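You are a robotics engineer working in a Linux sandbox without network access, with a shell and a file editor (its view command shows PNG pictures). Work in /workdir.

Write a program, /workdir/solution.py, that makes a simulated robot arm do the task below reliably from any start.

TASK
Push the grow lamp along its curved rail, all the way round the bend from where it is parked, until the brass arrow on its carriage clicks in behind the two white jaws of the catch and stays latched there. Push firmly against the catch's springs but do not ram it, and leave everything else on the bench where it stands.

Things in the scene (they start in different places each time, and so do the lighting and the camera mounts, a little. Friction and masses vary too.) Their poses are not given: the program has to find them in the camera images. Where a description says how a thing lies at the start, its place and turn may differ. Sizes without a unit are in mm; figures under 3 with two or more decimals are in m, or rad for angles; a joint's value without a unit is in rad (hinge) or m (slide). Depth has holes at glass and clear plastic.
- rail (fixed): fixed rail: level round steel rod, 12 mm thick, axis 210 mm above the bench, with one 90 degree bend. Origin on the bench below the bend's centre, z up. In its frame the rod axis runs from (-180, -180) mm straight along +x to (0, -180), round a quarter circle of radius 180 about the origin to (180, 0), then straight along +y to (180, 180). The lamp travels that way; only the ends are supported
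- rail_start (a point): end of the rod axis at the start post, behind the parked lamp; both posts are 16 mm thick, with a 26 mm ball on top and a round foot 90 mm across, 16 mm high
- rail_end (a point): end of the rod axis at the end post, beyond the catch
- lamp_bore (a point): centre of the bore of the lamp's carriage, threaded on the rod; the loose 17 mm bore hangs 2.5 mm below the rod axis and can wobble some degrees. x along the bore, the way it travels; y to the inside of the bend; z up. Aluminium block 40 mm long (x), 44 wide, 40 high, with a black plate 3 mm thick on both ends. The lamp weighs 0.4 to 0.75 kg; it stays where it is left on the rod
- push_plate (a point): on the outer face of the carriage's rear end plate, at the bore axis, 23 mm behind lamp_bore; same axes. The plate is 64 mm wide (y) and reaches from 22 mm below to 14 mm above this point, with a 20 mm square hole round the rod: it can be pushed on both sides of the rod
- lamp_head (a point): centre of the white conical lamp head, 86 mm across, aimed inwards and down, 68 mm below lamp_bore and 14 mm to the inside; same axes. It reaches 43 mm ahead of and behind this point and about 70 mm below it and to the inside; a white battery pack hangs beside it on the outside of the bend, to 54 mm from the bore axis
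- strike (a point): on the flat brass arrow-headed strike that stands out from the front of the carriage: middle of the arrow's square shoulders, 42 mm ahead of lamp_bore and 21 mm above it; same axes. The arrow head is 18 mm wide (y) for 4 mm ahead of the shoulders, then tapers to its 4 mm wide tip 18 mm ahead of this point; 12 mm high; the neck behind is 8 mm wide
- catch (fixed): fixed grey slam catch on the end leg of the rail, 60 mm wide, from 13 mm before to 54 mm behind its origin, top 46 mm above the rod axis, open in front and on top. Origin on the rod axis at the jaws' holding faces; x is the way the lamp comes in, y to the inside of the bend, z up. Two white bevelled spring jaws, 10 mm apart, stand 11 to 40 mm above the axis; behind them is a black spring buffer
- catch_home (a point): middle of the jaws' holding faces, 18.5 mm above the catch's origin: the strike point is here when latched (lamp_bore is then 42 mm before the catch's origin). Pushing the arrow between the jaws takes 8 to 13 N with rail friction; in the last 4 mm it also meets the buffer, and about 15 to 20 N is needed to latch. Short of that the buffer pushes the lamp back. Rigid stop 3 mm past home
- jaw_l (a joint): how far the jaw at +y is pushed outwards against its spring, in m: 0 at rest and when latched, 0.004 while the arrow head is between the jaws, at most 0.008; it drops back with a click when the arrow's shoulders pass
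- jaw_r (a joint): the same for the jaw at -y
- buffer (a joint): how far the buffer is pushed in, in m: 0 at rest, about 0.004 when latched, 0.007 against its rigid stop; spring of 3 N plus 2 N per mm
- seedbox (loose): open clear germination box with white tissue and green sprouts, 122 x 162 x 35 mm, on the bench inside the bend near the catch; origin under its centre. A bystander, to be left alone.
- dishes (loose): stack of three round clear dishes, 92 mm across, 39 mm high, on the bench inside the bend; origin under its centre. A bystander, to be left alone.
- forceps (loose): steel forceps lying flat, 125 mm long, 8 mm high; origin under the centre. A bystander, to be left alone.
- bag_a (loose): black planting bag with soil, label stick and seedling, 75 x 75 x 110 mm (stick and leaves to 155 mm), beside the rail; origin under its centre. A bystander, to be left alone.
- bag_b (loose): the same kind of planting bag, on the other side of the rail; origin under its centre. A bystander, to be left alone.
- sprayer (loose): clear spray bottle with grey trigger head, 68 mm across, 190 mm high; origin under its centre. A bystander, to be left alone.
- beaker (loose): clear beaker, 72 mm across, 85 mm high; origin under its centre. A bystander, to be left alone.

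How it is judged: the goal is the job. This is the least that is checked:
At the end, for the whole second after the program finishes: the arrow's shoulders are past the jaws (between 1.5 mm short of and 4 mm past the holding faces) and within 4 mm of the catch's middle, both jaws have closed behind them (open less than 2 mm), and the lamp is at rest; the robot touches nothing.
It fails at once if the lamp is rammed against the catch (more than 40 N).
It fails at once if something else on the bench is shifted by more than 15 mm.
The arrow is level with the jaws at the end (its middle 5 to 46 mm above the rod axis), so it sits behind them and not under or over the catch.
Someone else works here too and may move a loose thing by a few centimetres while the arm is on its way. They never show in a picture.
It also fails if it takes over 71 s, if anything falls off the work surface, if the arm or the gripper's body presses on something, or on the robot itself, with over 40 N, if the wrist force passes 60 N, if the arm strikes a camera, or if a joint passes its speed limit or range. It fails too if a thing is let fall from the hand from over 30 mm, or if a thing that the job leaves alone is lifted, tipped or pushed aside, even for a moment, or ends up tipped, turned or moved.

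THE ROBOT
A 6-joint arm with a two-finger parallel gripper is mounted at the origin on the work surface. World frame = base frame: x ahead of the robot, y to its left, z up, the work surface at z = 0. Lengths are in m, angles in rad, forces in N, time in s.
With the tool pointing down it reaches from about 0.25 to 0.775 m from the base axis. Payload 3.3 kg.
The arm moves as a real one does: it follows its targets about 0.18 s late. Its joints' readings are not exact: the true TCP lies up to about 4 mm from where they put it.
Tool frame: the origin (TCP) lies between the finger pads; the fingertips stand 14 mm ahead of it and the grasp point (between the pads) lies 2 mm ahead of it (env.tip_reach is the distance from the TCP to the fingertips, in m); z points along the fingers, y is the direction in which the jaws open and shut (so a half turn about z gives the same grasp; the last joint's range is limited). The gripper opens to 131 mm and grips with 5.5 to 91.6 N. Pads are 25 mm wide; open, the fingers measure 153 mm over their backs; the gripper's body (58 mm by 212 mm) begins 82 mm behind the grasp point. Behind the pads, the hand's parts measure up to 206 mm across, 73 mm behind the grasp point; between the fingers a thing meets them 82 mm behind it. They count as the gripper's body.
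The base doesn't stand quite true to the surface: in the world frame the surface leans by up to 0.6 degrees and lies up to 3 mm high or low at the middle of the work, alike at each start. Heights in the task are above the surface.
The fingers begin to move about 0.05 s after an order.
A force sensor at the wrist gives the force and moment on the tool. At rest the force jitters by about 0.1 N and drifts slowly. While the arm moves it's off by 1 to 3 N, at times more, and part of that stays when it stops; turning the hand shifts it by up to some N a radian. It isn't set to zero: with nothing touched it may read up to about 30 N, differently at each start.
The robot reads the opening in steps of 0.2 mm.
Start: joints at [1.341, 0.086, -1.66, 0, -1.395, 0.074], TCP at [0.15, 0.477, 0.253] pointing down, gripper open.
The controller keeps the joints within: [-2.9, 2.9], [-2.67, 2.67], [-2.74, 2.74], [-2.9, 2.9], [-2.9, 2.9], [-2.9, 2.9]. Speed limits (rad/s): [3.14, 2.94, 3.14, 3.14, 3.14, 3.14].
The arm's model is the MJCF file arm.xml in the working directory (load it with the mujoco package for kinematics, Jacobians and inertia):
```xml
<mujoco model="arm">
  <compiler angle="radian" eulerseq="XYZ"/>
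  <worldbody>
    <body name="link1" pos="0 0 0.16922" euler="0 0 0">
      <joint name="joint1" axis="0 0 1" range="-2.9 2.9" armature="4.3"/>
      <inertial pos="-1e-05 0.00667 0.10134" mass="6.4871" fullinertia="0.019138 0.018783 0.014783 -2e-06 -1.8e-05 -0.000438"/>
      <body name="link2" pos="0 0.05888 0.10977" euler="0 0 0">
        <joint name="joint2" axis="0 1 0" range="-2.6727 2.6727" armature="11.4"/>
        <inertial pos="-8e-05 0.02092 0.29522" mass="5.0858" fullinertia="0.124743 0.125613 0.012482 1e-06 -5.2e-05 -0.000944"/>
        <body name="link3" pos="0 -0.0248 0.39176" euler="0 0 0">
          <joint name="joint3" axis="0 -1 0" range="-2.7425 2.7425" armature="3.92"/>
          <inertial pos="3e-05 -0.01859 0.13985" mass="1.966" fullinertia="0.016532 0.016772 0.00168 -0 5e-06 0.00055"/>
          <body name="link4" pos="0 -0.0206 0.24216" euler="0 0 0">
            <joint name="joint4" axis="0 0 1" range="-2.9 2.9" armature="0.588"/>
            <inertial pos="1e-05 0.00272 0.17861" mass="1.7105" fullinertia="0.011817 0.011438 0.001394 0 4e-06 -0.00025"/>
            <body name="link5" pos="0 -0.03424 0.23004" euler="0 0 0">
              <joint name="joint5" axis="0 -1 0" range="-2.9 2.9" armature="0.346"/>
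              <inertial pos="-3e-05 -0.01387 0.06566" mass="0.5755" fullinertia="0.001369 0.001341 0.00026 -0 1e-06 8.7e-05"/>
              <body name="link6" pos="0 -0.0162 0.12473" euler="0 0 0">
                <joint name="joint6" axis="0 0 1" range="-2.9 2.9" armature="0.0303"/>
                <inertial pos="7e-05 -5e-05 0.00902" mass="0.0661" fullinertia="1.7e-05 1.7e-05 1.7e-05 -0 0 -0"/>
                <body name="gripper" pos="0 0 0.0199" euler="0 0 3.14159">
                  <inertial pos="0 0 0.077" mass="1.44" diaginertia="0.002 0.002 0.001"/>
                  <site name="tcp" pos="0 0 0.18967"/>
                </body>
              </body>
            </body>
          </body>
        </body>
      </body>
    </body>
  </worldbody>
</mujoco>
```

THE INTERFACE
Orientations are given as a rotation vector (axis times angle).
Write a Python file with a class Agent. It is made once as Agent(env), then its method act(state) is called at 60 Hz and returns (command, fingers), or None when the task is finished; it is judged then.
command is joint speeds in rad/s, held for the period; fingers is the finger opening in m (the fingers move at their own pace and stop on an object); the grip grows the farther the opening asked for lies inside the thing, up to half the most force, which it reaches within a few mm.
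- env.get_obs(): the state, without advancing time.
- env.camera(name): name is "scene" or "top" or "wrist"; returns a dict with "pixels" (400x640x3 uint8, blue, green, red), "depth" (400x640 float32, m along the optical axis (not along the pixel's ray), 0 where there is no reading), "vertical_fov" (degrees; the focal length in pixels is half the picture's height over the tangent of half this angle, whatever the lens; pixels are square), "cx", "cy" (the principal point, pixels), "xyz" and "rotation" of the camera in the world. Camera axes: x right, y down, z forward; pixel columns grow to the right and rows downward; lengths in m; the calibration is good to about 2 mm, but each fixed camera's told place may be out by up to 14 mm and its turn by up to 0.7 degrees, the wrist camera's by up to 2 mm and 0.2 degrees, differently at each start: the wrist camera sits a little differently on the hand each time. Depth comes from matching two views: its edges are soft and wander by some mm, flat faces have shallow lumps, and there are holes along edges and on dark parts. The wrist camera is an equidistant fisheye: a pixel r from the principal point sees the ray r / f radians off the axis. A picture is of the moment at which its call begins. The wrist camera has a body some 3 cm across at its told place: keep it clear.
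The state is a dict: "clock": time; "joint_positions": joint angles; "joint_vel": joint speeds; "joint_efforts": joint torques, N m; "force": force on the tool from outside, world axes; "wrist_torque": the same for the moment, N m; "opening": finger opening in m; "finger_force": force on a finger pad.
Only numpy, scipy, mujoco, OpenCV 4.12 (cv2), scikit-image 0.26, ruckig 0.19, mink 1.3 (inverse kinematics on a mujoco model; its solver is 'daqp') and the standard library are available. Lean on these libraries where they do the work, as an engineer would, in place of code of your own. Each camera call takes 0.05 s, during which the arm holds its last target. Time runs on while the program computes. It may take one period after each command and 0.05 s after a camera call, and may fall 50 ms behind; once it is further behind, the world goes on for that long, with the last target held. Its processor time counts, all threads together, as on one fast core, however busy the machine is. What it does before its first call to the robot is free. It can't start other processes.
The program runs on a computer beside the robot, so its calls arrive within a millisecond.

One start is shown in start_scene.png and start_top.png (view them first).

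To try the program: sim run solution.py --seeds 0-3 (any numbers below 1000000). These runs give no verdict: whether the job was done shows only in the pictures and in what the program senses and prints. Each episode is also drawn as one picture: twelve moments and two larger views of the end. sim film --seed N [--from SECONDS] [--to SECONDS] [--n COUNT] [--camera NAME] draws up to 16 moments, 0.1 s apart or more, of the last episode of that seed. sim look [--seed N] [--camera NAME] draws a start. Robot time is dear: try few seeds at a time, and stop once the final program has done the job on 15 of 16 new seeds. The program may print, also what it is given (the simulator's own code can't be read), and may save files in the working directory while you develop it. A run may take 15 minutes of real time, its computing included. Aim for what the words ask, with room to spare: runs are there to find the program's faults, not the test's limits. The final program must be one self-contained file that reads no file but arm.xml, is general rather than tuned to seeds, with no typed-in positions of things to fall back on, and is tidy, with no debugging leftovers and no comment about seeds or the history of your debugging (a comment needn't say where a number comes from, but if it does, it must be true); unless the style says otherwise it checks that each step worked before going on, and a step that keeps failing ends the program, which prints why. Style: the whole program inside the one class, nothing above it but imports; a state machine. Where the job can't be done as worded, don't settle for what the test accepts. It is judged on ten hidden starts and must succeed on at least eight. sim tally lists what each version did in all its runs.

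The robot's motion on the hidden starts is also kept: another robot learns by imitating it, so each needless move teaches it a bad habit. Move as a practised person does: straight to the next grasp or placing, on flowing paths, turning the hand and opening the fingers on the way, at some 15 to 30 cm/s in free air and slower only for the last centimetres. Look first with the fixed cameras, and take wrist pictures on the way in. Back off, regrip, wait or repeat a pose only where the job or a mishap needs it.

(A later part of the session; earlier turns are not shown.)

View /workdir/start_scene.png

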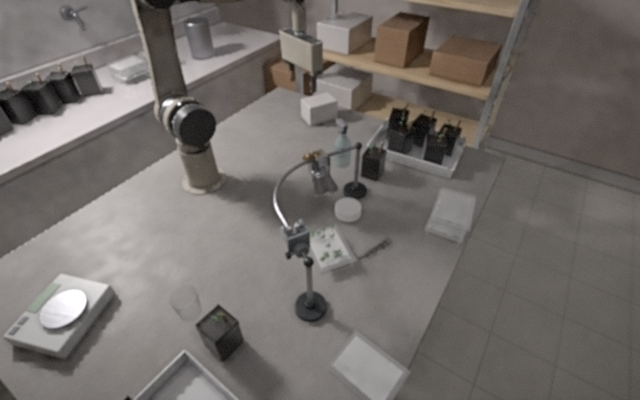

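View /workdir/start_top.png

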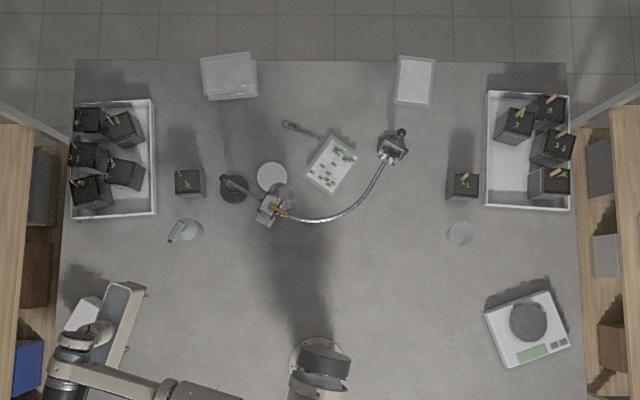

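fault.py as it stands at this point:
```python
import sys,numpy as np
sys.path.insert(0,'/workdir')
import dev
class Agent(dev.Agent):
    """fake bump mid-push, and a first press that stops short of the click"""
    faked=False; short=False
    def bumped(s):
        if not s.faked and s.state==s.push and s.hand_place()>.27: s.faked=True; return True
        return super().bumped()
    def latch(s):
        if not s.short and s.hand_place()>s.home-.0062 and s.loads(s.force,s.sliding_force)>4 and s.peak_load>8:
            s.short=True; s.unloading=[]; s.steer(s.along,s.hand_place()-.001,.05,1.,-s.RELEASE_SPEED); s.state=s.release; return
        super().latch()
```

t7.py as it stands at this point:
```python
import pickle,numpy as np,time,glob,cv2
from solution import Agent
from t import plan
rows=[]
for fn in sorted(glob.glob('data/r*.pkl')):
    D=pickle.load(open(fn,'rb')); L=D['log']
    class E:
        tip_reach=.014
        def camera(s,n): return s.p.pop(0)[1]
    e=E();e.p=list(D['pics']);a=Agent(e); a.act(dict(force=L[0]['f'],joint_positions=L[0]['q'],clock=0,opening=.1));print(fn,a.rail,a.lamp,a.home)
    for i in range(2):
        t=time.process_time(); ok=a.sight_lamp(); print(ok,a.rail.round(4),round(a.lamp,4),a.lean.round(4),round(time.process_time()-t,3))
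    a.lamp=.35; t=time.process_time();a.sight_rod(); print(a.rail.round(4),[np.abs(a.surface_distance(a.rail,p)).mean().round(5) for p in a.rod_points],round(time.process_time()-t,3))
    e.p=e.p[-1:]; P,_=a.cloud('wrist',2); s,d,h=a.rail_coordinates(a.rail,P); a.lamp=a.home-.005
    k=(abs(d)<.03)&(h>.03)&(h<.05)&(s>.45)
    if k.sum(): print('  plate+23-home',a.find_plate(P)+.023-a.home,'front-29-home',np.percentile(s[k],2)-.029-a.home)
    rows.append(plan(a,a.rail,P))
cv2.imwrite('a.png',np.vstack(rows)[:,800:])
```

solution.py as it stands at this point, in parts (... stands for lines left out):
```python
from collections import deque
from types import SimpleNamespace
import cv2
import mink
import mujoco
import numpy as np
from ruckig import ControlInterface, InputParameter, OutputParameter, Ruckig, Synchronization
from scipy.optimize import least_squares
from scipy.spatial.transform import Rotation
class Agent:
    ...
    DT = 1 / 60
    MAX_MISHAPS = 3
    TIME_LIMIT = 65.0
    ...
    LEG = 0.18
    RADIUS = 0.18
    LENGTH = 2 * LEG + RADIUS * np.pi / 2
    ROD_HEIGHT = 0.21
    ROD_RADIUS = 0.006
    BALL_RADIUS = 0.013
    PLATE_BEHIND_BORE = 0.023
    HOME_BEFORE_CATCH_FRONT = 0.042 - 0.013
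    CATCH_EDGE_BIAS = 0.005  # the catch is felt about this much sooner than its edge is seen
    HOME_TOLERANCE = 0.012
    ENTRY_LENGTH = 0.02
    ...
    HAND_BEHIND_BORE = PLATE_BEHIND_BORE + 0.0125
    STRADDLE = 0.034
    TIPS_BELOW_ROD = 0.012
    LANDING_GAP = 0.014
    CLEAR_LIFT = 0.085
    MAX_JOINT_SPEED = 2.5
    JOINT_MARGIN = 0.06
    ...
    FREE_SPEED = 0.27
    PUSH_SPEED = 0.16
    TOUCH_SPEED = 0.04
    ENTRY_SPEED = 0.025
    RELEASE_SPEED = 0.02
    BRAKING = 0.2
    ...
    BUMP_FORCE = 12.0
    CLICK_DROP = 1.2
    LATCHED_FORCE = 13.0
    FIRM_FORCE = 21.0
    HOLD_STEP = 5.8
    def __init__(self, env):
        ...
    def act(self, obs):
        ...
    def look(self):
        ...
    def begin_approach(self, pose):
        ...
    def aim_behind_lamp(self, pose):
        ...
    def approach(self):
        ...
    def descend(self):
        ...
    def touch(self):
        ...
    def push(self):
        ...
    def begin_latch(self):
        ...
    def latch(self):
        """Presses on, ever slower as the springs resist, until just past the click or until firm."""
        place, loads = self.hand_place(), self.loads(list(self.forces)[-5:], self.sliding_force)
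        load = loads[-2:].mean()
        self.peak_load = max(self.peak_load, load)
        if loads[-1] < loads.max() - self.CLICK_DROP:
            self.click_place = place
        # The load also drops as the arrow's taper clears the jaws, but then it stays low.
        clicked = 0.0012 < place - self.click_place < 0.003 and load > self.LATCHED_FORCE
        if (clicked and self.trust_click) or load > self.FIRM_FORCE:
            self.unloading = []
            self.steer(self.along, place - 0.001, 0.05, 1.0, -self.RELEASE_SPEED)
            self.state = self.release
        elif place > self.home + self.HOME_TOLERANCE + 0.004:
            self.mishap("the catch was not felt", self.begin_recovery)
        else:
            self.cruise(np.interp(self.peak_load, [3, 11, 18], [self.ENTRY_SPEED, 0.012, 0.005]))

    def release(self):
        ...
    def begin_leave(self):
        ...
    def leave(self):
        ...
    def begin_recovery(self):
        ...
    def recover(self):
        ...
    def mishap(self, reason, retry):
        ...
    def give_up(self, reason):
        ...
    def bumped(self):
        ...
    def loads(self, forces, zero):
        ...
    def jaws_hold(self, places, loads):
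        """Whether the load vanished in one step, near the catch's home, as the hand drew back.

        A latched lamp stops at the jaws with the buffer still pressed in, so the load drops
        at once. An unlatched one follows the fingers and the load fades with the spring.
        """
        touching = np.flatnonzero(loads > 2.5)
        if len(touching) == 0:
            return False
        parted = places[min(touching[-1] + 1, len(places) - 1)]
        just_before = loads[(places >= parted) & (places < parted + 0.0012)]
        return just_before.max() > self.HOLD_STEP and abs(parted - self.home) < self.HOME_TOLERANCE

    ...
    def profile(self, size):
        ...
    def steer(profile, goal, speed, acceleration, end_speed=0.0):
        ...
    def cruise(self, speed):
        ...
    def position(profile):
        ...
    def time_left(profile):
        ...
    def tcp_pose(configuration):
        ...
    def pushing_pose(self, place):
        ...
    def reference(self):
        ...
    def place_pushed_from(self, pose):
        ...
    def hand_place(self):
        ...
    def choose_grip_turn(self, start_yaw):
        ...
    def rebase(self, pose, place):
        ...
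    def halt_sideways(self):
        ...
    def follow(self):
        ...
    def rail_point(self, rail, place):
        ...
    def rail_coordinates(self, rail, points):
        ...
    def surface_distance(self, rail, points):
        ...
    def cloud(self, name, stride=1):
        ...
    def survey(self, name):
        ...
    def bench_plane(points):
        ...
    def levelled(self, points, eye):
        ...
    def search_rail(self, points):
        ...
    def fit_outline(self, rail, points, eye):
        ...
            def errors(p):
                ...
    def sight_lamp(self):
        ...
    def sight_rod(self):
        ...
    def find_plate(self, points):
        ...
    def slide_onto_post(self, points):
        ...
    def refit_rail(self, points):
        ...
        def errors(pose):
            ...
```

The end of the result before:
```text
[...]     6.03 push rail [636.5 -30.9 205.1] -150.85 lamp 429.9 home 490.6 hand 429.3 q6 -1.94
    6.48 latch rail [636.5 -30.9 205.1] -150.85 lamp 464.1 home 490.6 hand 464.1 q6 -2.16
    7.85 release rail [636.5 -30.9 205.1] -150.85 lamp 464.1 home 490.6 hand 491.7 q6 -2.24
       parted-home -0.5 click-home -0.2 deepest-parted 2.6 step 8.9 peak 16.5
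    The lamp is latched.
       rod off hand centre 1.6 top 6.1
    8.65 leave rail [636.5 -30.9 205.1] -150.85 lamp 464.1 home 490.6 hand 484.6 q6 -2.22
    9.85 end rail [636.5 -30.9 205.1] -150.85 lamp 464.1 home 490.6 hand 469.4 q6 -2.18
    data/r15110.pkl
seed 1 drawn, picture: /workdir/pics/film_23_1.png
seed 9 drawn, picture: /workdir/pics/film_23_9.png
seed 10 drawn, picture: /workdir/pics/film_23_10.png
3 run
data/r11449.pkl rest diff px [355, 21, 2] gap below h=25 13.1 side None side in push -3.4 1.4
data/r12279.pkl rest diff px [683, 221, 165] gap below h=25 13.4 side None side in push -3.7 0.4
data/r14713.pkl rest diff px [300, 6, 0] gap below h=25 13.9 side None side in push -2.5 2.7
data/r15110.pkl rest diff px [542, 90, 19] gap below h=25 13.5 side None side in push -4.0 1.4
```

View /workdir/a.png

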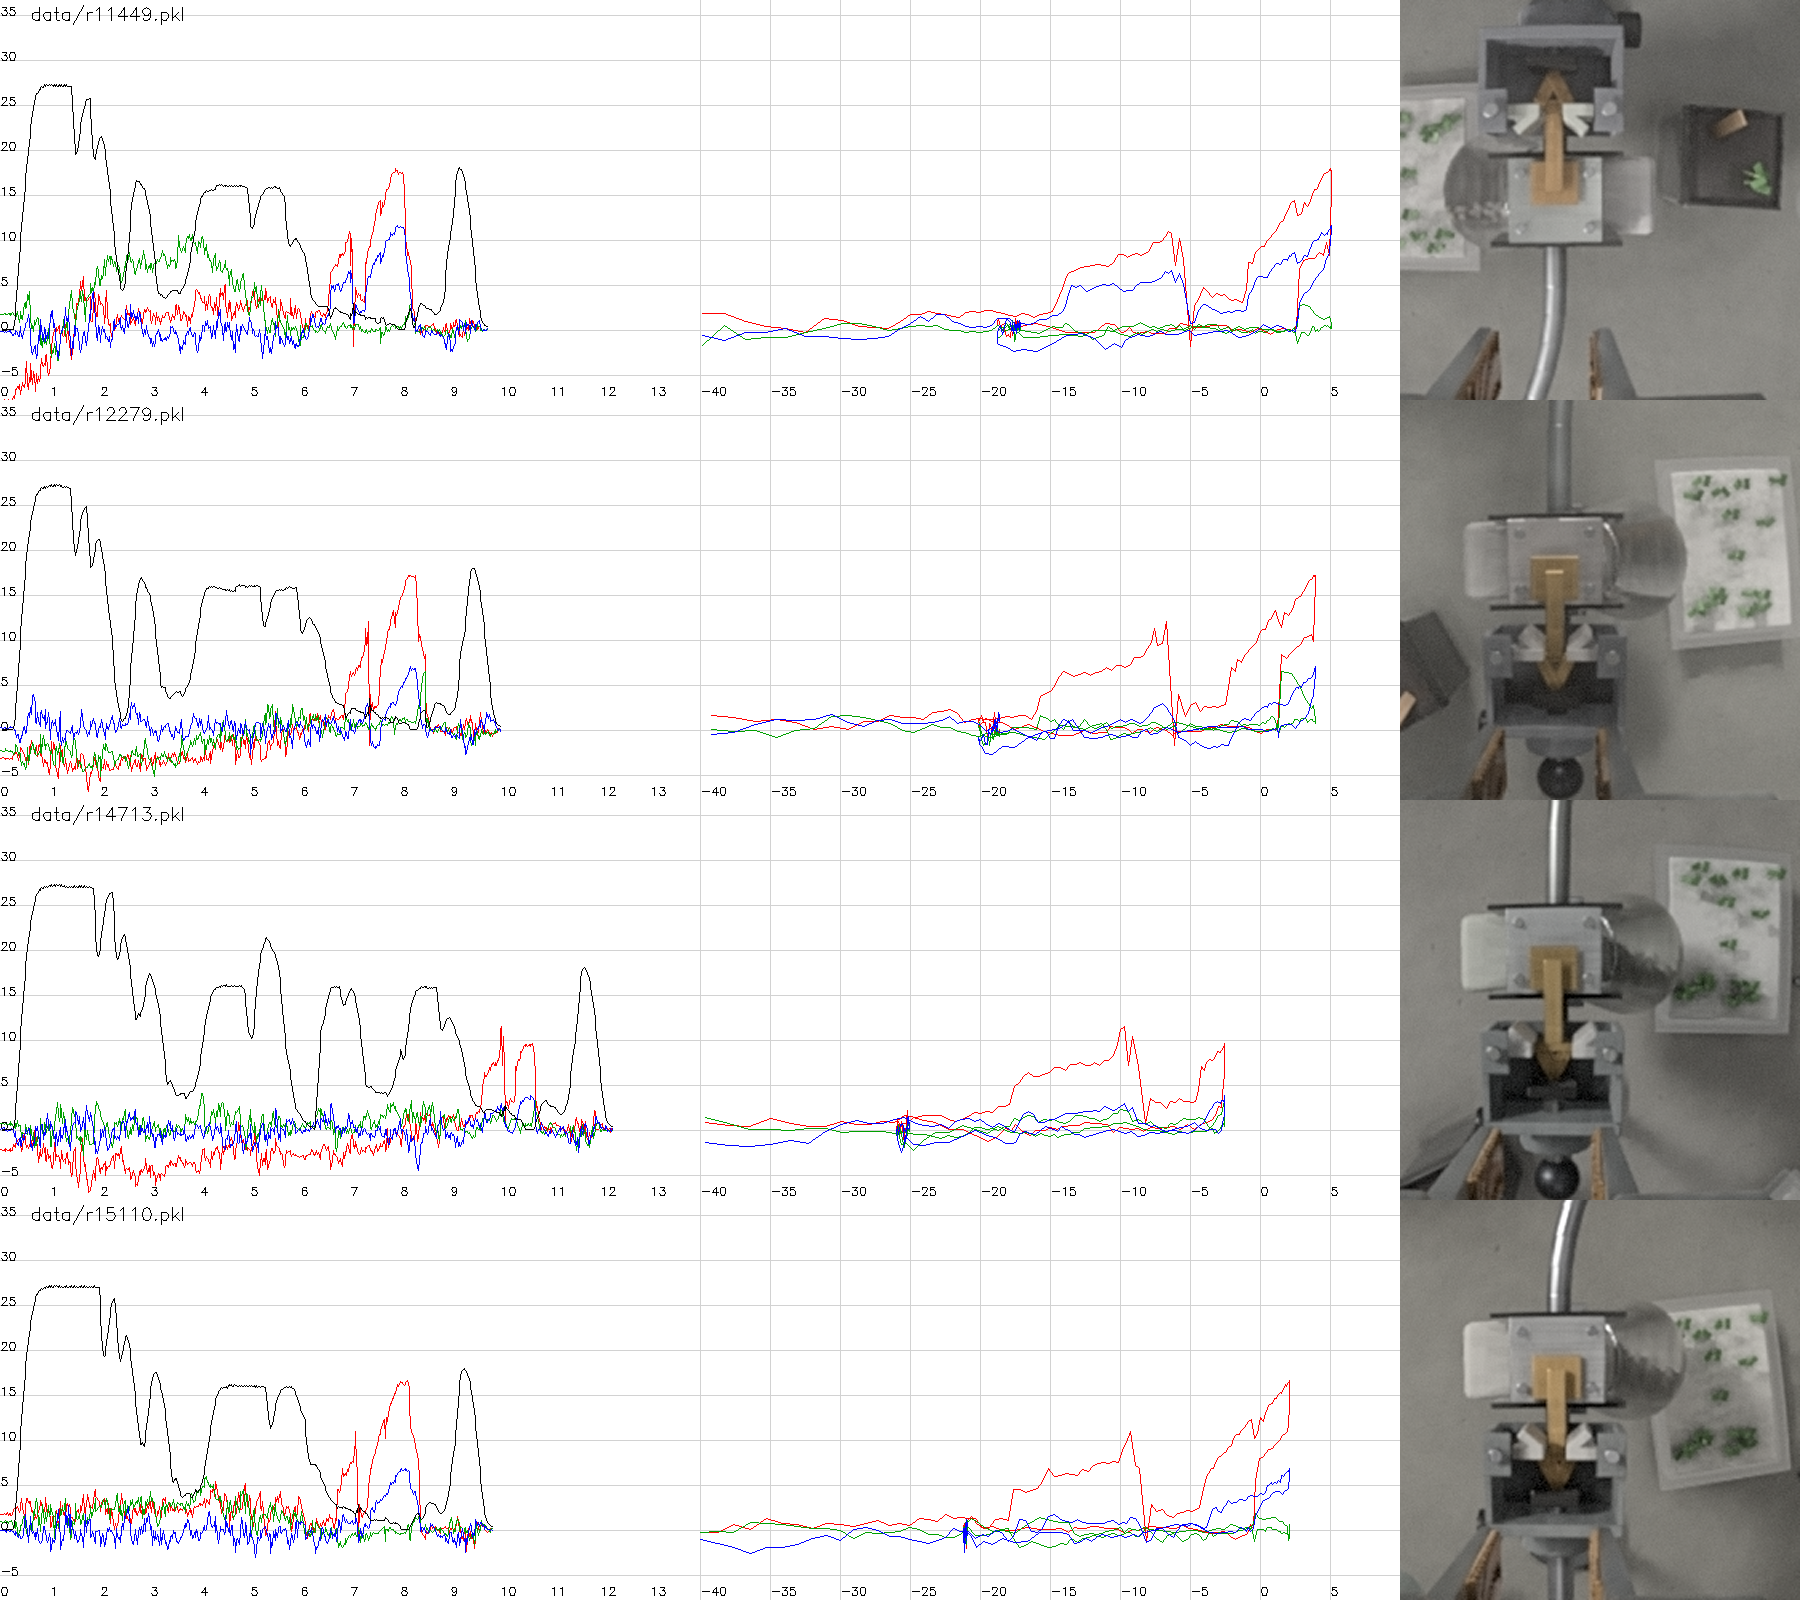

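```bash
cd /workdir; python3 - <<'E'
s=open('solution.py').read()
def rep(a,b):
    global s
    assert s.count(a)==1,a
    s=s.replace(a,b)
rep('''        """Whether the load vanished in one step, near the catch's home, as the hand drew back.

        A latched lamp stops at the jaws with the buffer still pressed in, so the load drops
        at once. An unlatched one follows the fingers and the load fades with the spring.
''','''        """Whether the lamp followed the retreating fingers and then stopped dead at the catch's home.

        A latched lamp springs back to the jaws, which take the buffer's load in one step.
        An unlatched one either sticks where it is or follows on while the load fades.
''')
rep('''        just_before = loads[(places >= parted) & (places < parted + 0.0012)]
        return just_before.max() > self.HOLD_STEP and abs(parted - self.home) < self.HOME_TOLERANCE
''','''        step = loads[(places >= parted) & (places < parted + 0.0012)].max()
        sprang_back = places.max() - parted > 0.0016
        return sprang_back and step > self.HOLD_STEP and abs(parted - self.home) < self.HOME_TOLERANCE
''')
rep("        if loads[-1] < loads.max() - self.CLICK_DROP:","        if loads[-1] < loads.max() - self.CLICK_DROP and place > self.home - 0.005:")
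open('solution.py','w').write(s)
E
python3 - <<'E'
import pickle,glob,cv2,numpy as np
for fn in sorted(glob.glob('data/r*.pkl')):
    D=pickle.load(open(fn,'rb'));L=D['log'];F=np.array([l['f'] for l in L])
    print(fn,max(np.linalg.norm(F[i-2:i+1].mean(0)-F[max(i-29,0)]) for i in range(3,len(L)) if L[i]['n'] in('approach','descend','touch','push')))
D=pickle.load(open('data/r12279.pkl','rb')); c=[cv2.GaussianBlur(r['pixels'].astype('f4'),(0,0),1.2) for r in D['rest']]
cv2.imwrite('b.png',np.hstack([c[-1]]+[128+3*(x-c[-1]) for x in c[1:3]]).clip(0,255).astype('u1'))
E
rm data/r*; sim run fault.py --seeds 7; python3 pl.py data/r*.pkl; cat solution.py
```

View /workdir/a.png

View /workdir/b.png

```text
data/r11449.pkl 8.665814830332161
data/r12279.pkl 5.361652196270143
data/r14713.pkl 5.292754766990374
data/r15110.pkl 5.181893337498652
seed 7: ran (18.28 s)
  peaks (forces smoothed over 0.04 s; joint_speed as a share of its limit): {'wrist_N': 26.58, 'joint_speed': 0.39}
  printed:
    0.00 approach rail [632.4 -39.8 210. ] -147.13 lamp 156.2 home 524.8 hand 247.5 q6 0.07
    1.80 approach rail [635.  -40.3 205.9] -147.18 lamp 153.8 home 524.8 hand 216.2 q6 -0.19
    2.18 approach rail [635.5 -39.9 206.2] -147.17 lamp 153.6 home 524.8 hand 184.4 q6 -0.25
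    2.38 descend rail [635.5 -39.9 206.2] -147.17 lamp 153.6 home 524.8 hand 167.5 q6 -0.28
    3.10 touch rail [635.5 -39.9 206.2] -147.17 lamp 153.6 home 524.8 hand 139.7 q6 -0.27
    3.67 push rail [635.5 -39.9 206.2] -147.17 lamp 153.6 home 524.8 hand 151.0 q6 -0.27
    Trying again: the lamp sticks on the rail.
    4.72 begin_recovery rail [635.5 -39.9 206.2] -147.17 lamp 271.4 home 524.8 hand 271.4 q6 -0.86
    4.73 recover rail [635.5 -39.9 206.2] -147.17 lamp 271.4 home 524.8 hand 274.1 q6 -0.88
    5.90 approach rail [635.5 -39.9 206.2] -147.17 lamp 271.4 home 524.8 hand 261.4 q6 -0.78
    5.92 approach rail [634.9 -39.4 206.5] -147.33 lamp 314.8 home 524.8 hand 261.4 q6 -0.78
    5.98 approach rail [634.3 -39.6 206.5] -147.35 lamp 314.0 home 524.8 hand 259.7 q6 -0.77
    6.15 descend rail [634.3 -39.6 206.5] -147.35 lamp 314.0 home 524.8 hand 258.2 q6 -0.77
    7.05 touch rail [634.3 -39.6 206.5] -147.35 lamp 314.0 home 524.8 hand 297.5 q6 -1.05
    7.62 push rail [634.3 -39.6 206.5] -147.35 lamp 314.0 home 524.8 hand 311.4 q6 -1.14
    7.93 push rail [634.5 -39.8 206.6] -147.25 lamp 326.1 home 524.8 hand 325.7 q6 -1.25
    8.67 push rail [635.4 -39.5 206.7] -147.18 lamp 422.5 home 524.8 hand 422.5 q6 -1.99
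    9.38 latch rail [635.4 -39.5 206.7] -147.18 lamp 499.4 home 524.8 hand 499.4 q6 -2.35
    10.32 release rail [635.4 -39.5 206.7] -147.18 lamp 499.4 home 524.8 hand 520.6 q6 -2.38
       parted-home -2.8 click-home -inf deepest-parted 0.3 step 9.4 peak 9.4
    Trying again: the jaws do not hold the lamp.
    11.05 begin_latch rail [635.4 -39.5 206.7] -147.18 lamp 499.4 home 524.8 hand 513.9 q6 -2.37
    11.07 latch rail [635.4 -39.5 206.7] -147.18 lamp 499.4 home 524.8 hand 513.5 q6 -2.37
    12.83 release rail [635.4 -39.5 206.7] -147.18 lamp 499.4 home 524.8 hand 528.3 q6 -2.39
       parted-home -0.8 click-home -0.7 deepest-parted 4.4 step 8.4 peak 24.7
    The lamp is latched.
       rod off hand centre 2.2 top 5.6
    13.70 leave rail [635.4 -39.5 206.7] -147.18 lamp 499.4 home 524.8 hand 520.3 q6 -2.37
    14.90 end rail [635.4 -39.5 206.7] -147.18 lamp 499.4 home 524.8 hand 504.8 q6 -2.36
    data/r14713.pkl
seed 7 drawn, picture: /workdir/pics/film_24_7.png
1 run
data/r14713.pkl rest diff px [363, 30, 0] gap below h=25 13.9 side None side in push -2.5 2.7
from collections import deque
from types import SimpleNamespace

import cv2
import mink
import mujoco
import numpy as np
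from ruckig import ControlInterface, InputParameter, OutputParameter, Ruckig, Synchronization
from scipy.optimize import least_squares
from scipy.spatial.transform import Rotation


class Agent:
    """Pushes the grow lamp round its rail into the catch, with the fingers astride the rod.

    States: look -> approach -> descend -> push -> latch -> release -> leave.

    A place on the rail is a length along the rod from the start post. The rail's pose
    is (x, y, height of the rod axis, yaw). The hand's reference is the pose that pushes
    a carriage at `along`, plus an offset `aside` (x, y, yaw) and a `lift`. Each of the
    three has its own jerk-limited profile, so that moves overlap and flow.
    """

    DT = 1 / 60
    MAX_MISHAPS = 3
    TIME_LIMIT = 65.0

    # Rail, lamp and catch.
    LEG = 0.18
    RADIUS = 0.18
    LENGTH = 2 * LEG + RADIUS * np.pi / 2
    ROD_HEIGHT = 0.21
    ROD_RADIUS = 0.006
    BALL_RADIUS = 0.013
    PLATE_BEHIND_BORE = 0.023
    HOME_BEFORE_CATCH_FRONT = 0.042 - 0.013
    CATCH_EDGE_BIAS = 0.005  # the catch is felt about this much sooner than its edge is seen
    HOME_TOLERANCE = 0.012
    ENTRY_LENGTH = 0.02

    # Hand.
    HAND_BEHIND_BORE = PLATE_BEHIND_BORE + 0.0125
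    STRADDLE = 0.034
    TIPS_BELOW_ROD = 0.012
    LANDING_GAP = 0.014
    CLEAR_LIFT = 0.085
    MAX_JOINT_SPEED = 2.5
    JOINT_MARGIN = 0.06

    # Speeds.
    FREE_SPEED = 0.27
    PUSH_SPEED = 0.16
    TOUCH_SPEED = 0.04
    ENTRY_SPEED = 0.025
    RELEASE_SPEED = 0.02
    BRAKING = 0.2

    # Forces.
    BUMP_FORCE = 12.0
    CLICK_DROP = 1.2
    LATCHED_FORCE = 13.0
    FIRM_FORCE = 21.0
    HOLD_STEP = 5.8

    def __init__(self, env):
        self.env = env
        self.model = mujoco.MjModel.from_xml_path("arm.xml")
        self.target = mink.Configuration(self.model)
        self.measured = mink.Configuration(self.model)
        self.task = mink.FrameTask("tcp", "site", position_cost=1.0, orientation_cost=0.3)
        self.limits = [mink.ConfigurationLimit(self.model, min_distance_from_limits=0.02)]
        self.arm_offset = self.tcp_pose(self.target)[1]
        self.along, self.aside, self.lift = self.profile(1), self.profile(3), self.profile(1)
        self.rays = {}
        self.rod_points = []
        self.forces = deque(maxlen=30)
        self.rail = None
        self.lean = np.zeros(2)
        self.post_seen = False
        self.mishaps = 0
        self.trust_click = True
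        self.state = self.look

    def act(self, obs):
        self.obs = obs
        self.forces.append(obs["force"])
        self.force = np.mean(list(self.forces)[-3:], axis=0)
        self.measured.update(obs["joint_positions"])
        if obs["clock"] > self.TIME_LIMIT and self.state != self.leave:
            self.give_up("out of time")
        else:
            self.state()
        if self.state is None:
            return None
        if self.rail is None:
            return np.zeros(6), obs["opening"]
        return self.follow(), self.STRADDLE

    # ------------------------------------------------------------------ states

    def look(self):
        """Finds the rail, the lamp and the catch with a fixed camera."""
        found = self.survey("top") or self.survey("scene")
        if not found:
            return self.mishap("the fixed cameras do not show the rail, lamp and catch", self.look)
        self.rail, self.lamp, self.home = found
        self.surveyed_rail = self.rail.copy()
        self.target.update(self.obs["joint_positions"])
        start = self.tcp_pose(self.target)
        self.grip_turn = self.choose_grip_turn(start[3])
        self.steer(self.lift, self.CLEAR_LIFT, 0.12, 0.5)
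        self.begin_approach(start)

    def begin_approach(self, pose):
        self.aim_behind_lamp(pose)
        self.picture_distances = [0.16, 0.075, 0.001]
        self.plate_seen = False
        self.state = self.approach

    def aim_behind_lamp(self, pose):
        self.rebase(pose, self.lamp - self.LANDING_GAP)
        self.steer(self.along, self.lamp - self.LANDING_GAP, self.TOUCH_SPEED, 0.3)

    def approach(self):
        """Arcs over to just behind the lamp, correcting the aim with wrist pictures."""
        if self.bumped():
            return self.mishap("the hand met something on the way", self.begin_recovery)
        remaining = np.hypot(*self.aside.now.current_position[:2])
        if self.picture_distances:
            if remaining < self.picture_distances[0]:
                self.picture_distances.pop(0)
                self.sight_lamp()
                # The picture from right above is needed only if the first two missed something.
                if len(self.picture_distances) == 1 and self.plate_seen and self.post_seen:
                    self.picture_distances.clear()
        elif not self.plate_seen:
            self.mishap("the wrist camera does not show the push plate", self.begin_recovery)
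        elif self.time_left(self.aside) < 0.55:
            self.steer(self.lift, 0.0, 0.16, 0.6)
            self.state = self.descend

    def descend(self):
        """Lowers the fingers on both sides of the rod and rounds off into the push."""
        if self.bumped():
            return self.mishap("the fingers met something on the way down", self.begin_recovery)
        if self.position(self.lift) < 0.008:
            self.cruise(self.TOUCH_SPEED)
            self.picture_places = [self.LEG + turn * self.RADIUS for turn in (0.9, 1.5)]
            self.state = self.touch

    def touch(self):
        """Meets the push plate gently, then gets up to speed."""
        if self.bumped():
            return self.mishap("the lamp does not start", self.begin_recovery)
        if self.position(self.along) > self.lamp + 0.004:
            self.state = self.push

    def push(self):
        """Pushes round the bend, checking the line of the rod on the way."""
        self.lamp = max(self.lamp, self.hand_place())
        if self.bumped():
            return self.mishap("the lamp sticks on the rail", self.begin_recovery)
        if self.picture_places and self.position(self.along) > self.picture_places[0]:
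            self.picture_places.pop(0)
            self.sight_rod()
        remaining = self.home - self.ENTRY_LENGTH - self.position(self.along)
        self.cruise(min(self.PUSH_SPEED, np.sqrt(self.ENTRY_SPEED ** 2 + 2 * self.BRAKING * max(remaining - 0.004, 0))))
        if remaining < 0:
            self.sliding_force = np.mean(list(self.forces)[-12:], axis=0)
            self.begin_latch()

    def begin_latch(self):
        self.click_place = -np.inf
        self.peak_load = 0.0
        self.state = self.latch

    def latch(self):
        """Presses on, ever slower as the springs resist, until just past the click or until firm."""
        place, loads = self.hand_place(), self.loads(list(self.forces)[-5:], self.sliding_force)
        load = loads[-2:].mean()
        self.peak_load = max(self.peak_load, load)
        if loads[-1] < loads.max() - self.CLICK_DROP and place > self.home - 0.005:
            self.click_place = place
        # The load also drops as the arrow's taper clears the jaws, but then it stays low.
        clicked = 0.0012 < place - self.click_place < 0.003 and load > self.LATCHED_FORCE
        if (clicked and self.trust_click) or load > self.FIRM_FORCE:
            self.unloading = []
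            self.steer(self.along, place - 0.001, 0.05, 1.0, -self.RELEASE_SPEED)
            self.state = self.release
        elif place > self.home + self.HOME_TOLERANCE + 0.004:
            self.mishap("the catch was not felt", self.begin_recovery)
        else:
            self.cruise(np.interp(self.peak_load, [3, 11, 18], [self.ENTRY_SPEED, 0.012, 0.005]))

    def release(self):
        """Eases off the plate, feeling whether the jaws take over the buffer's load."""
        self.unloading.append(np.r_[self.hand_place(), self.obs["force"]])
        places, forces = np.array(self.unloading)[:, 0], np.array(self.unloading)[:, 1:]
        if places[-1] > places.max() - 0.008:
            return
        if self.jaws_hold(places, self.loads(forces, forces[-6:].mean(0))):
            print("The lamp is latched.")
            self.begin_leave()
        else:
            self.trust_click = False
            self.mishap("the jaws do not hold the lamp", self.begin_latch)

    def begin_leave(self):
        self.steer(self.along, min(self.position(self.along), self.hand_place()) - 0.01, 0.05, 0.4)
        self.steer(self.lift, self.CLEAR_LIFT, 0.18, 0.6)
        self.state = self.leave

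    def leave(self):
        """Lifts the fingers clear of the rod and lets the arm come to rest."""
        if self.time_left(self.lift) < -0.25:
            self.state = None

    def begin_recovery(self):
        """Backs off and rises, higher each time to widen the wrist camera's view."""
        self.halt_sideways()
        self.steer(self.along, min(self.position(self.along), self.lamp - self.LANDING_GAP), 0.08, 1.5)
        self.steer(self.lift, self.CLEAR_LIFT + 0.03 * self.mishaps, 0.18, 1.5)
        self.state = self.recover

    def recover(self):
        if max(self.time_left(profile) for profile in (self.along, self.aside, self.lift)) < -0.1:
            self.begin_approach(self.reference())

    def mishap(self, reason, retry):
        self.mishaps += 1
        if self.mishaps > self.MAX_MISHAPS:
            return self.give_up(reason)
        print(f"Trying again: {reason}.")
        self.state = retry

    def give_up(self, reason):
        print(f"Giving up: {reason}.")
        if self.rail is None:
            self.state = None
        else:
            self.halt_sideways()
            self.begin_leave()

    # ------------------------------------------------------------------ touch

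    def bumped(self):
        """Whether the force has risen sharply; the sensor's zero wanders too much for a fixed tare."""
        return np.linalg.norm(self.force - self.forces[0]) > self.BUMP_FORCE

    def loads(self, forces, zero):
        """The part of each force that opposes the push along the end leg."""
        heading = self.rail[3] + np.pi / 2
        return (zero - forces) @ [np.cos(heading), np.sin(heading), 0]

    def jaws_hold(self, places, loads):
        """Whether the lamp followed the retreating fingers and then stopped dead at the catch's home.

        A latched lamp springs back to the jaws, which take the buffer's load in one step.
        An unlatched one either sticks where it is or follows on while the load fades.
        """
        touching = np.flatnonzero(loads > 2.5)
        if len(touching) == 0:
            return False
        parted = places[min(touching[-1] + 1, len(places) - 1)]
        step = loads[(places >= parted) & (places < parted + 0.0012)].max()
        sprang_back = places.max() - parted > 0.0016
        return sprang_back and step > self.HOLD_STEP and abs(parted - self.home) < self.HOME_TOLERANCE

    # ------------------------------------------------------------------ motion

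    def profile(self, size):
        now = InputParameter(size)
        now.max_velocity = now.max_acceleration = now.max_jerk = [1.0] * size
        now.synchronization = Synchronization.Phase
        return SimpleNamespace(planner=Ruckig(size, self.DT), now=now, next=OutputParameter(size), fresh=True)

    @staticmethod
    def steer(profile, goal, speed, acceleration, end_speed=0.0):
        ones = np.ones(profile.now.degrees_of_freedom)
        profile.now.control_interface = ControlInterface.Position
        profile.now.target_position = goal * ones
        profile.now.target_velocity = end_speed * ones
        profile.now.max_velocity = speed * ones
        profile.now.max_acceleration = acceleration * ones
        profile.now.max_jerk = 8 * acceleration * ones
        profile.fresh = True

    def cruise(self, speed):
        """Lets the hand run along the rail at this speed."""
        self.steer(self.along, 0.0, self.FREE_SPEED, 0.4, speed)
        self.along.now.control_interface = ControlInterface.Velocity

    @staticmethod
    def position(profile):
        return profile.now.current_position[0]

    @staticmethod
    def time_left(profile):
        """Seconds until the profile reaches its goal; negative once it has."""
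        return np.inf if profile.fresh else profile.next.trajectory.duration - profile.next.time

    @staticmethod
    def tcp_pose(configuration):
        frame = configuration.get_transform_frame_to_world("tcp", "site")
        axes = frame.rotation().as_matrix()
        return np.r_[frame.translation(), np.arctan2(axes[1, 0], axes[0, 0])]

    def pushing_pose(self, place):
        """TCP (x, y, z, yaw) astride the rod and square to the plate of a carriage at this place."""
        xy, _ = self.rail_point(self.rail, place - self.HAND_BEHIND_BORE)
        _, headings = self.rail_point(self.rail, place + np.linspace(-0.02, 0.02, 21))
        height = self.rail[2] + self.lean @ (xy - self.rail[:2]) - self.TIPS_BELOW_ROD + self.env.tip_reach
        return np.r_[xy, height, headings.mean() + self.grip_turn]

    def reference(self):
        x, y, yaw = self.aside.now.current_position
        return self.pushing_pose(self.position(self.along)) + [x, y, self.position(self.lift), yaw]

    def place_pushed_from(self, pose):
        """The place of a carriage that touches the fingers at this TCP pose."""
        return self.rail_coordinates(self.rail, pose[None])[0][0] + self.HAND_BEHIND_BORE

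    def hand_place(self):
        return self.place_pushed_from(self.tcp_pose(self.measured))

    def choose_grip_turn(self, start_yaw):
        """The half turns of the hand that keep the last joint in range all the way, with least turning."""
        self.grip_turn = 0.0
        path = np.array([self.pushing_pose(place) for place in np.linspace(self.lamp - 0.03, self.home, 12)])
        shoulder = (np.unwrap(np.arctan2(path[:, 1], path[:, 0]))
                    - np.arcsin(self.arm_offset / np.hypot(path[:, 0], path[:, 1])))
        joints = self.obs["joint_positions"]
        wrist = joints[5] + (shoulder - joints[0]) - (path[:, 3] - start_yaw)
        limit = self.model.jnt_range[5, 1] - self.JOINT_MARGIN
        return min(np.pi * np.arange(-4, 5), key=lambda turn: (
            max(np.abs(wrist - turn).max() - limit, 0), abs(wrist[0] - turn - joints[5])))

    def rebase(self, pose, place):
        """Restates the reference pose about a new place or rail estimate, and steers the offset to zero."""
        offset = pose - self.pushing_pose(place)
        self.along.now.current_position = [place]
        self.lift.now.current_position = [offset[2]]
        self.aside.now.current_position = offset[[0, 1, 3]]
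        distance = np.hypot(offset[0], offset[1])
        share = np.maximum(np.abs(offset[:2]) / max(distance, 1e-6), 0.4)
        self.steer(self.aside, 0.0, np.r_[self.FREE_SPEED * share, 2.6], np.r_[0.6 * share, 5.0])

    def halt_sideways(self):
        self.steer(self.aside, self.aside.now.current_position, [0.3, 0.3, 2.6], np.array([2.0, 2.0, 10.0]))

    def follow(self):
        """Advances the profiles by one period; returns the joint speeds that track the reference."""
        for profile in (self.along, self.aside, self.lift):
            profile.planner.update(profile.now, profile.next)
            profile.next.pass_to_input(profile.now)
            profile.fresh = False
        pose = self.reference()
        pointing_down = mink.SO3.from_z_radians(pose[3]) @ mink.SO3.from_x_radians(np.pi)
        self.task.set_target(mink.SE3.from_rotation_and_translation(pointing_down, pose[:3]))
        speeds = mink.solve_ik(self.target, [self.task], self.DT, "daqp", damping=1e-6, limits=self.limits)
        speeds /= max(1.0, np.abs(speeds).max() / self.MAX_JOINT_SPEED)
        self.target.integrate_inplace(speeds, self.DT)
        return speeds

    # ------------------------------------------------------------------ rail geometry

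    def rail_point(self, rail, place):
        """World xy of the rod axis at a place, and the heading of travel there."""
        turn = np.clip((place - self.LEG) / self.RADIUS, 0, np.pi / 2)
        straight = place - self.LEG - turn * self.RADIUS
        heading = rail[3] + turn
        c, s = np.cos(heading), np.sin(heading)
        return rail[:2] + np.stack([self.RADIUS * s + straight * c, straight * s - self.RADIUS * c], -1), heading

    def rail_coordinates(self, rail, points):
        """Each point's place along the rod, offset to the inside of the bend, and height over the axis."""
        c, s = np.cos(rail[3]), np.sin(rail[3])
        dx, dy = points[:, 0] - rail[0], points[:, 1] - rail[1]
        x, y = c * dx + s * dy, c * dy - s * dx
        turn = np.clip(np.arctan2(x + y, x - y) + np.pi / 4, 0, np.pi / 2)
        c, s = np.cos(turn), np.sin(turn)
        height = points[:, 2] - rail[2] - self.lean[0] * dx - self.lean[1] * dy
        return self.LEG + self.RADIUS * turn + x * c + y * s, self.RADIUS - x * s + y * c, height

    def surface_distance(self, rail, points):
        """Each point's distance from the upper surface of the rod or of the start post's ball."""
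        place, side, height = self.rail_coordinates(rail, points)
        across = np.hypot(side, np.maximum(height, 0))
        return np.minimum(np.hypot(across, np.minimum(place, 0)) - self.ROD_RADIUS,
                          np.hypot(across, place) - self.BALL_RADIUS)

    # ------------------------------------------------------------------ fixed cameras

    def cloud(self, name, stride=1):
        """Takes a picture; returns its depth readings as world points, and the camera's place."""
        picture = self.env.camera(name)
        depth = picture["depth"][::stride, ::stride]
        if name not in self.rays:
            rows, columns = picture["depth"].shape
            focal = rows / 2 / np.tan(np.radians(picture["vertical_fov"]) / 2)
            u, v = np.meshgrid((np.arange(0, columns, stride) - picture["cx"]) / focal,
                               (np.arange(0, rows, stride) - picture["cy"]) / focal)
            if name == "wrist":
                angle = np.maximum(np.hypot(u, v), 1e-9)
                u, v = u * np.tan(angle) / angle, v * np.tan(angle) / angle
            self.rays[name] = np.dstack([u, v, np.ones_like(u)])
        seen = depth > 0
        turn = Rotation.from_rotvec(picture["rotation"]).as_matrix()
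        return (self.rays[name][seen] * depth[seen, None]) @ turn.T + picture["xyz"], picture["xyz"]

    def survey(self, name):
        """The rail's pose, the lamp's place and its place when latched, or None if they are not all seen."""
        points, eye = self.cloud(name)
        points = self.levelled(points, eye)
        points = points[np.abs(points[:, 2] - self.ROD_HEIGHT - 0.015) < 0.045]
        rail = self.fit_outline(self.search_rail(points), points, eye)
        if rail is None:
            return None
        place, side, height = self.rail_coordinates(rail, points)
        on_rail = (np.abs(side) < 0.025) & (place > 0.03) & (place < self.LENGTH - 0.02)
        catch = place[on_rail & (place > self.LENGTH - self.LEG) & (height > 0.022)]
        if len(catch) < 40:
            return None
        front = np.percentile(catch, 2)
        carriage = place[on_rail & (np.abs(side) > 0.01) & (np.abs(height - 0.018) < 0.014) & (place < front - 0.02)]
        if len(carriage) < 20:
            return None
        return rail, np.median(carriage), front - self.CATCH_EDGE_BIAS - self.HOME_BEFORE_CATCH_FRONT

    @staticmethod
    def bench_plane(points):
        """The bench's slopes along x and y, and its height at the origin."""
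        sample = points[::23]
        design = np.c_[sample[:, :2], np.ones(len(sample))]
        plane = np.zeros(3)
        for band in (0.045, 0.02, 0.008, 0.005):
            bench = np.abs(sample[:, 2] - design @ plane) < band
            plane = np.linalg.lstsq(design[bench], sample[bench, 2], rcond=None)[0]
        return plane

    def levelled(self, points, eye):
        """Turns and shifts a fixed camera's points so that the bench lies at z = 0."""
        plane = self.bench_plane(points)
        turn = Rotation.from_rotvec([-plane[1], plane[0], 0]).as_matrix()
        return (points - eye) @ turn.T + eye - [0, 0, plane @ [eye[0], eye[1], 1]]

    def search_rail(self, points):
        """Coarse rail pose: the best match of its outline to a plan view of the points."""
        cell, reach, half = 0.012, 0.9, 25
        xy = points[np.abs(points[:, :2]).max(1) < reach, :2]
        plan = np.zeros((round(2 * reach / cell) + 1,) * 2, np.float32)
        plan[tuple(np.rint((xy + reach) / cell).astype(int).T)] = 1
        plan = np.pad(plan, half)
        matches = []
        for yaw in np.radians(np.arange(-180, 180, 4)):
            axis, _ = self.rail_point(np.array([0, 0, 0, yaw]), np.linspace(0, self.LENGTH, 130))
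            outline = np.zeros((2 * half + 1,) * 2, np.float32)
            np.add.at(outline, tuple(np.rint(axis / cell + half).astype(int).T), 1)
            scores = cv2.matchTemplate(plan, outline - cv2.blur(outline, (7, 7)), cv2.TM_CCORR)
            _, score, _, (j, i) = cv2.minMaxLoc(scores)
            matches.append((score, i * cell - reach, j * cell - reach, self.ROD_HEIGHT, yaw))
        return np.array(max(matches)[1:])

    def fit_outline(self, rail, points, eye):
        """Fits x, y and yaw to the bare rod and its two ends; None if too little of the rail is there."""
        points = points[np.abs(points[:, 2] - rail[2]) < 0.02]
        # Depth is soft on the thin rod, so each ray is cut at the rod's known height instead.
        points = eye + (points - eye) * ((rail[2] - eye[2]) / (points[:, 2:] - eye[2]))
        bins = np.arange(-0.05, self.LENGTH + 0.05, 0.01)
        for gate in (0.025, 0.015):
            place, side, _ = self.rail_coordinates(rail, points)
            near = (np.abs(side) < gate) & (place > bins[0]) & (place < bins[-1])
            if np.count_nonzero(np.histogram(place[near], bins)[0]) < 0.75 * self.LENGTH / 0.01:
                return None
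            wide, _ = np.histogram(place[np.abs(np.abs(side) - 0.022) < 0.008], bins)
            bare = np.interp(place, bins[:-1] + 0.005, wide) < 3
            rod = points[near & bare & (place > 0.02) & (place < self.LENGTH - 0.02)]
            ends = points[near][np.argsort(place[near])[[2, -3]]]

            def errors(p):
                pose = np.insert(p, 2, self.ROD_HEIGHT)
                middle = self.rail_coordinates(pose, ends)[0].mean() - self.LENGTH / 2
                return np.r_[self.rail_coordinates(pose, rod)[1], np.full(60, middle)]

            fit = least_squares(errors, rail[[0, 1, 3]], loss="soft_l1", f_scale=0.004)
            rail = np.insert(fit.x, 2, self.ROD_HEIGHT)
        return rail

    # ------------------------------------------------------------------ wrist camera

    def sight_lamp(self):
        """Corrects the rail and the lamp's place from above."""
        points, _ = self.cloud("wrist", stride=2)
        pose = self.reference()
        if not self.rod_points:
            plane = self.bench_plane(points)
            self.lean = plane[:2]
            self.surveyed_rail[2] = plane @ [*self.surveyed_rail[:2], 1] + self.ROD_HEIGHT
            self.rail = self.surveyed_rail.copy()
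        if not self.post_seen:
            self.slide_onto_post(points)
        plate = self.find_plate(points) if self.refit_rail(points) else None
        if plate is not None:
            self.lamp = plate + self.PLATE_BEHIND_BORE
            self.plate_seen = True
        self.aim_behind_lamp(pose)

    def sight_rod(self):
        """Corrects the rail while pushing; the earlier estimate stands if the rod is not seen."""
        points, _ = self.cloud("wrist", stride=2)
        pose = self.reference()
        if self.refit_rail(points):
            self.rebase(pose, self.place_pushed_from(pose))

    def find_plate(self, points):
        """The place where the bare rod ends and the carriage's top begins, or None."""
        place, side, height = self.rail_coordinates(self.rail, points)
        top = np.sort(place[(np.abs(side) < 0.024) & (np.abs(height - 0.016) < 0.007)
                            & (np.abs(place - self.lamp) < 0.08) & (place > 2 * self.BALL_RADIUS)])
        dense = np.flatnonzero(top[12:] - top[:-12] < 0.003)
        if len(dense) < 12:
            return None
        plate = top[dense[0] + 2]
        rod_behind = (np.abs(place - plate + 0.012) < 0.009) & (np.hypot(side, height) < self.ROD_RADIUS + 0.003)
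        return plate if np.count_nonzero(rod_behind) >= 8 else None

    def slide_onto_post(self, points):
        """Slides the rail until the start leg and its ball cover the most points."""
        place, side, height = self.rail_coordinates(self.rail, points)
        behind = ((np.abs(height - 0.007) < 0.01) & (np.abs(side) < 0.06)
                  & (place > -0.06) & (place < min(self.lamp - 0.06, self.LEG)))
        steps = np.arange(-0.042, 0.043, 0.003)
        shifts = np.stack(np.meshgrid(steps, steps), -1).reshape(-1, 2)
        place, side = place[behind] - shifts[:, :1], side[behind] - shifts[:, 1:]
        on_ball = place ** 2 + side ** 2 < self.BALL_RADIUS ** 2
        on_rod = (place > 0) & (np.abs(side) < self.ROD_RADIUS)
        best = np.argmax((on_ball | on_rod).sum(1) - 100 * np.hypot(*shifts.T))
        self.post_seen = np.count_nonzero(on_ball[best] & (np.abs(side[best]) > self.ROD_RADIUS + 0.002)) >= 8
        forward, inward = shifts[best] * [self.post_seen, 1]
        c, s = np.cos(self.rail[3]), np.sin(self.rail[3])
        self.rail = self.rail + [c * forward - s * inward, s * forward + c * inward, 0, 0]

    def refit_rail(self, points):
        """Fits the rail to this and the earlier wrist pictures; returns whether this one shows the rod."""
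        place, _, height = self.rail_coordinates(self.rail, points)
        bare = (np.abs(place - self.lamp - 0.01) > 0.065) & (place < self.home) & (height > -0.001)
        points = points[bare & (self.surface_distance(self.rail, points) < 0.01)]
        if len(points) < 30:
            return False
        points = points[np.linspace(0, len(points) - 1, 200).astype(int)]
        # The joints' errors change along the rail, so each earlier picture counts half as much.
        earlier = [seen[::2] for seen in self.rod_points]
        everything = np.vstack(earlier + [points])

        def errors(pose):
            drift = (pose - self.surveyed_rail) * [0.02, 0.02, 0.5, 0.3]
            return np.r_[self.surface_distance(pose, everything), np.tile(drift, 10)]

        rail = least_squares(errors, self.rail, loss="soft_l1", f_scale=0.001, x_scale=[1, 1, 1, 5], max_nfev=15).x
        if np.median(np.abs(self.surface_distance(rail, points))) > 0.002:
            return False
        self.rod_points = earlier + [points]
        self.rail = rail
        return True
```

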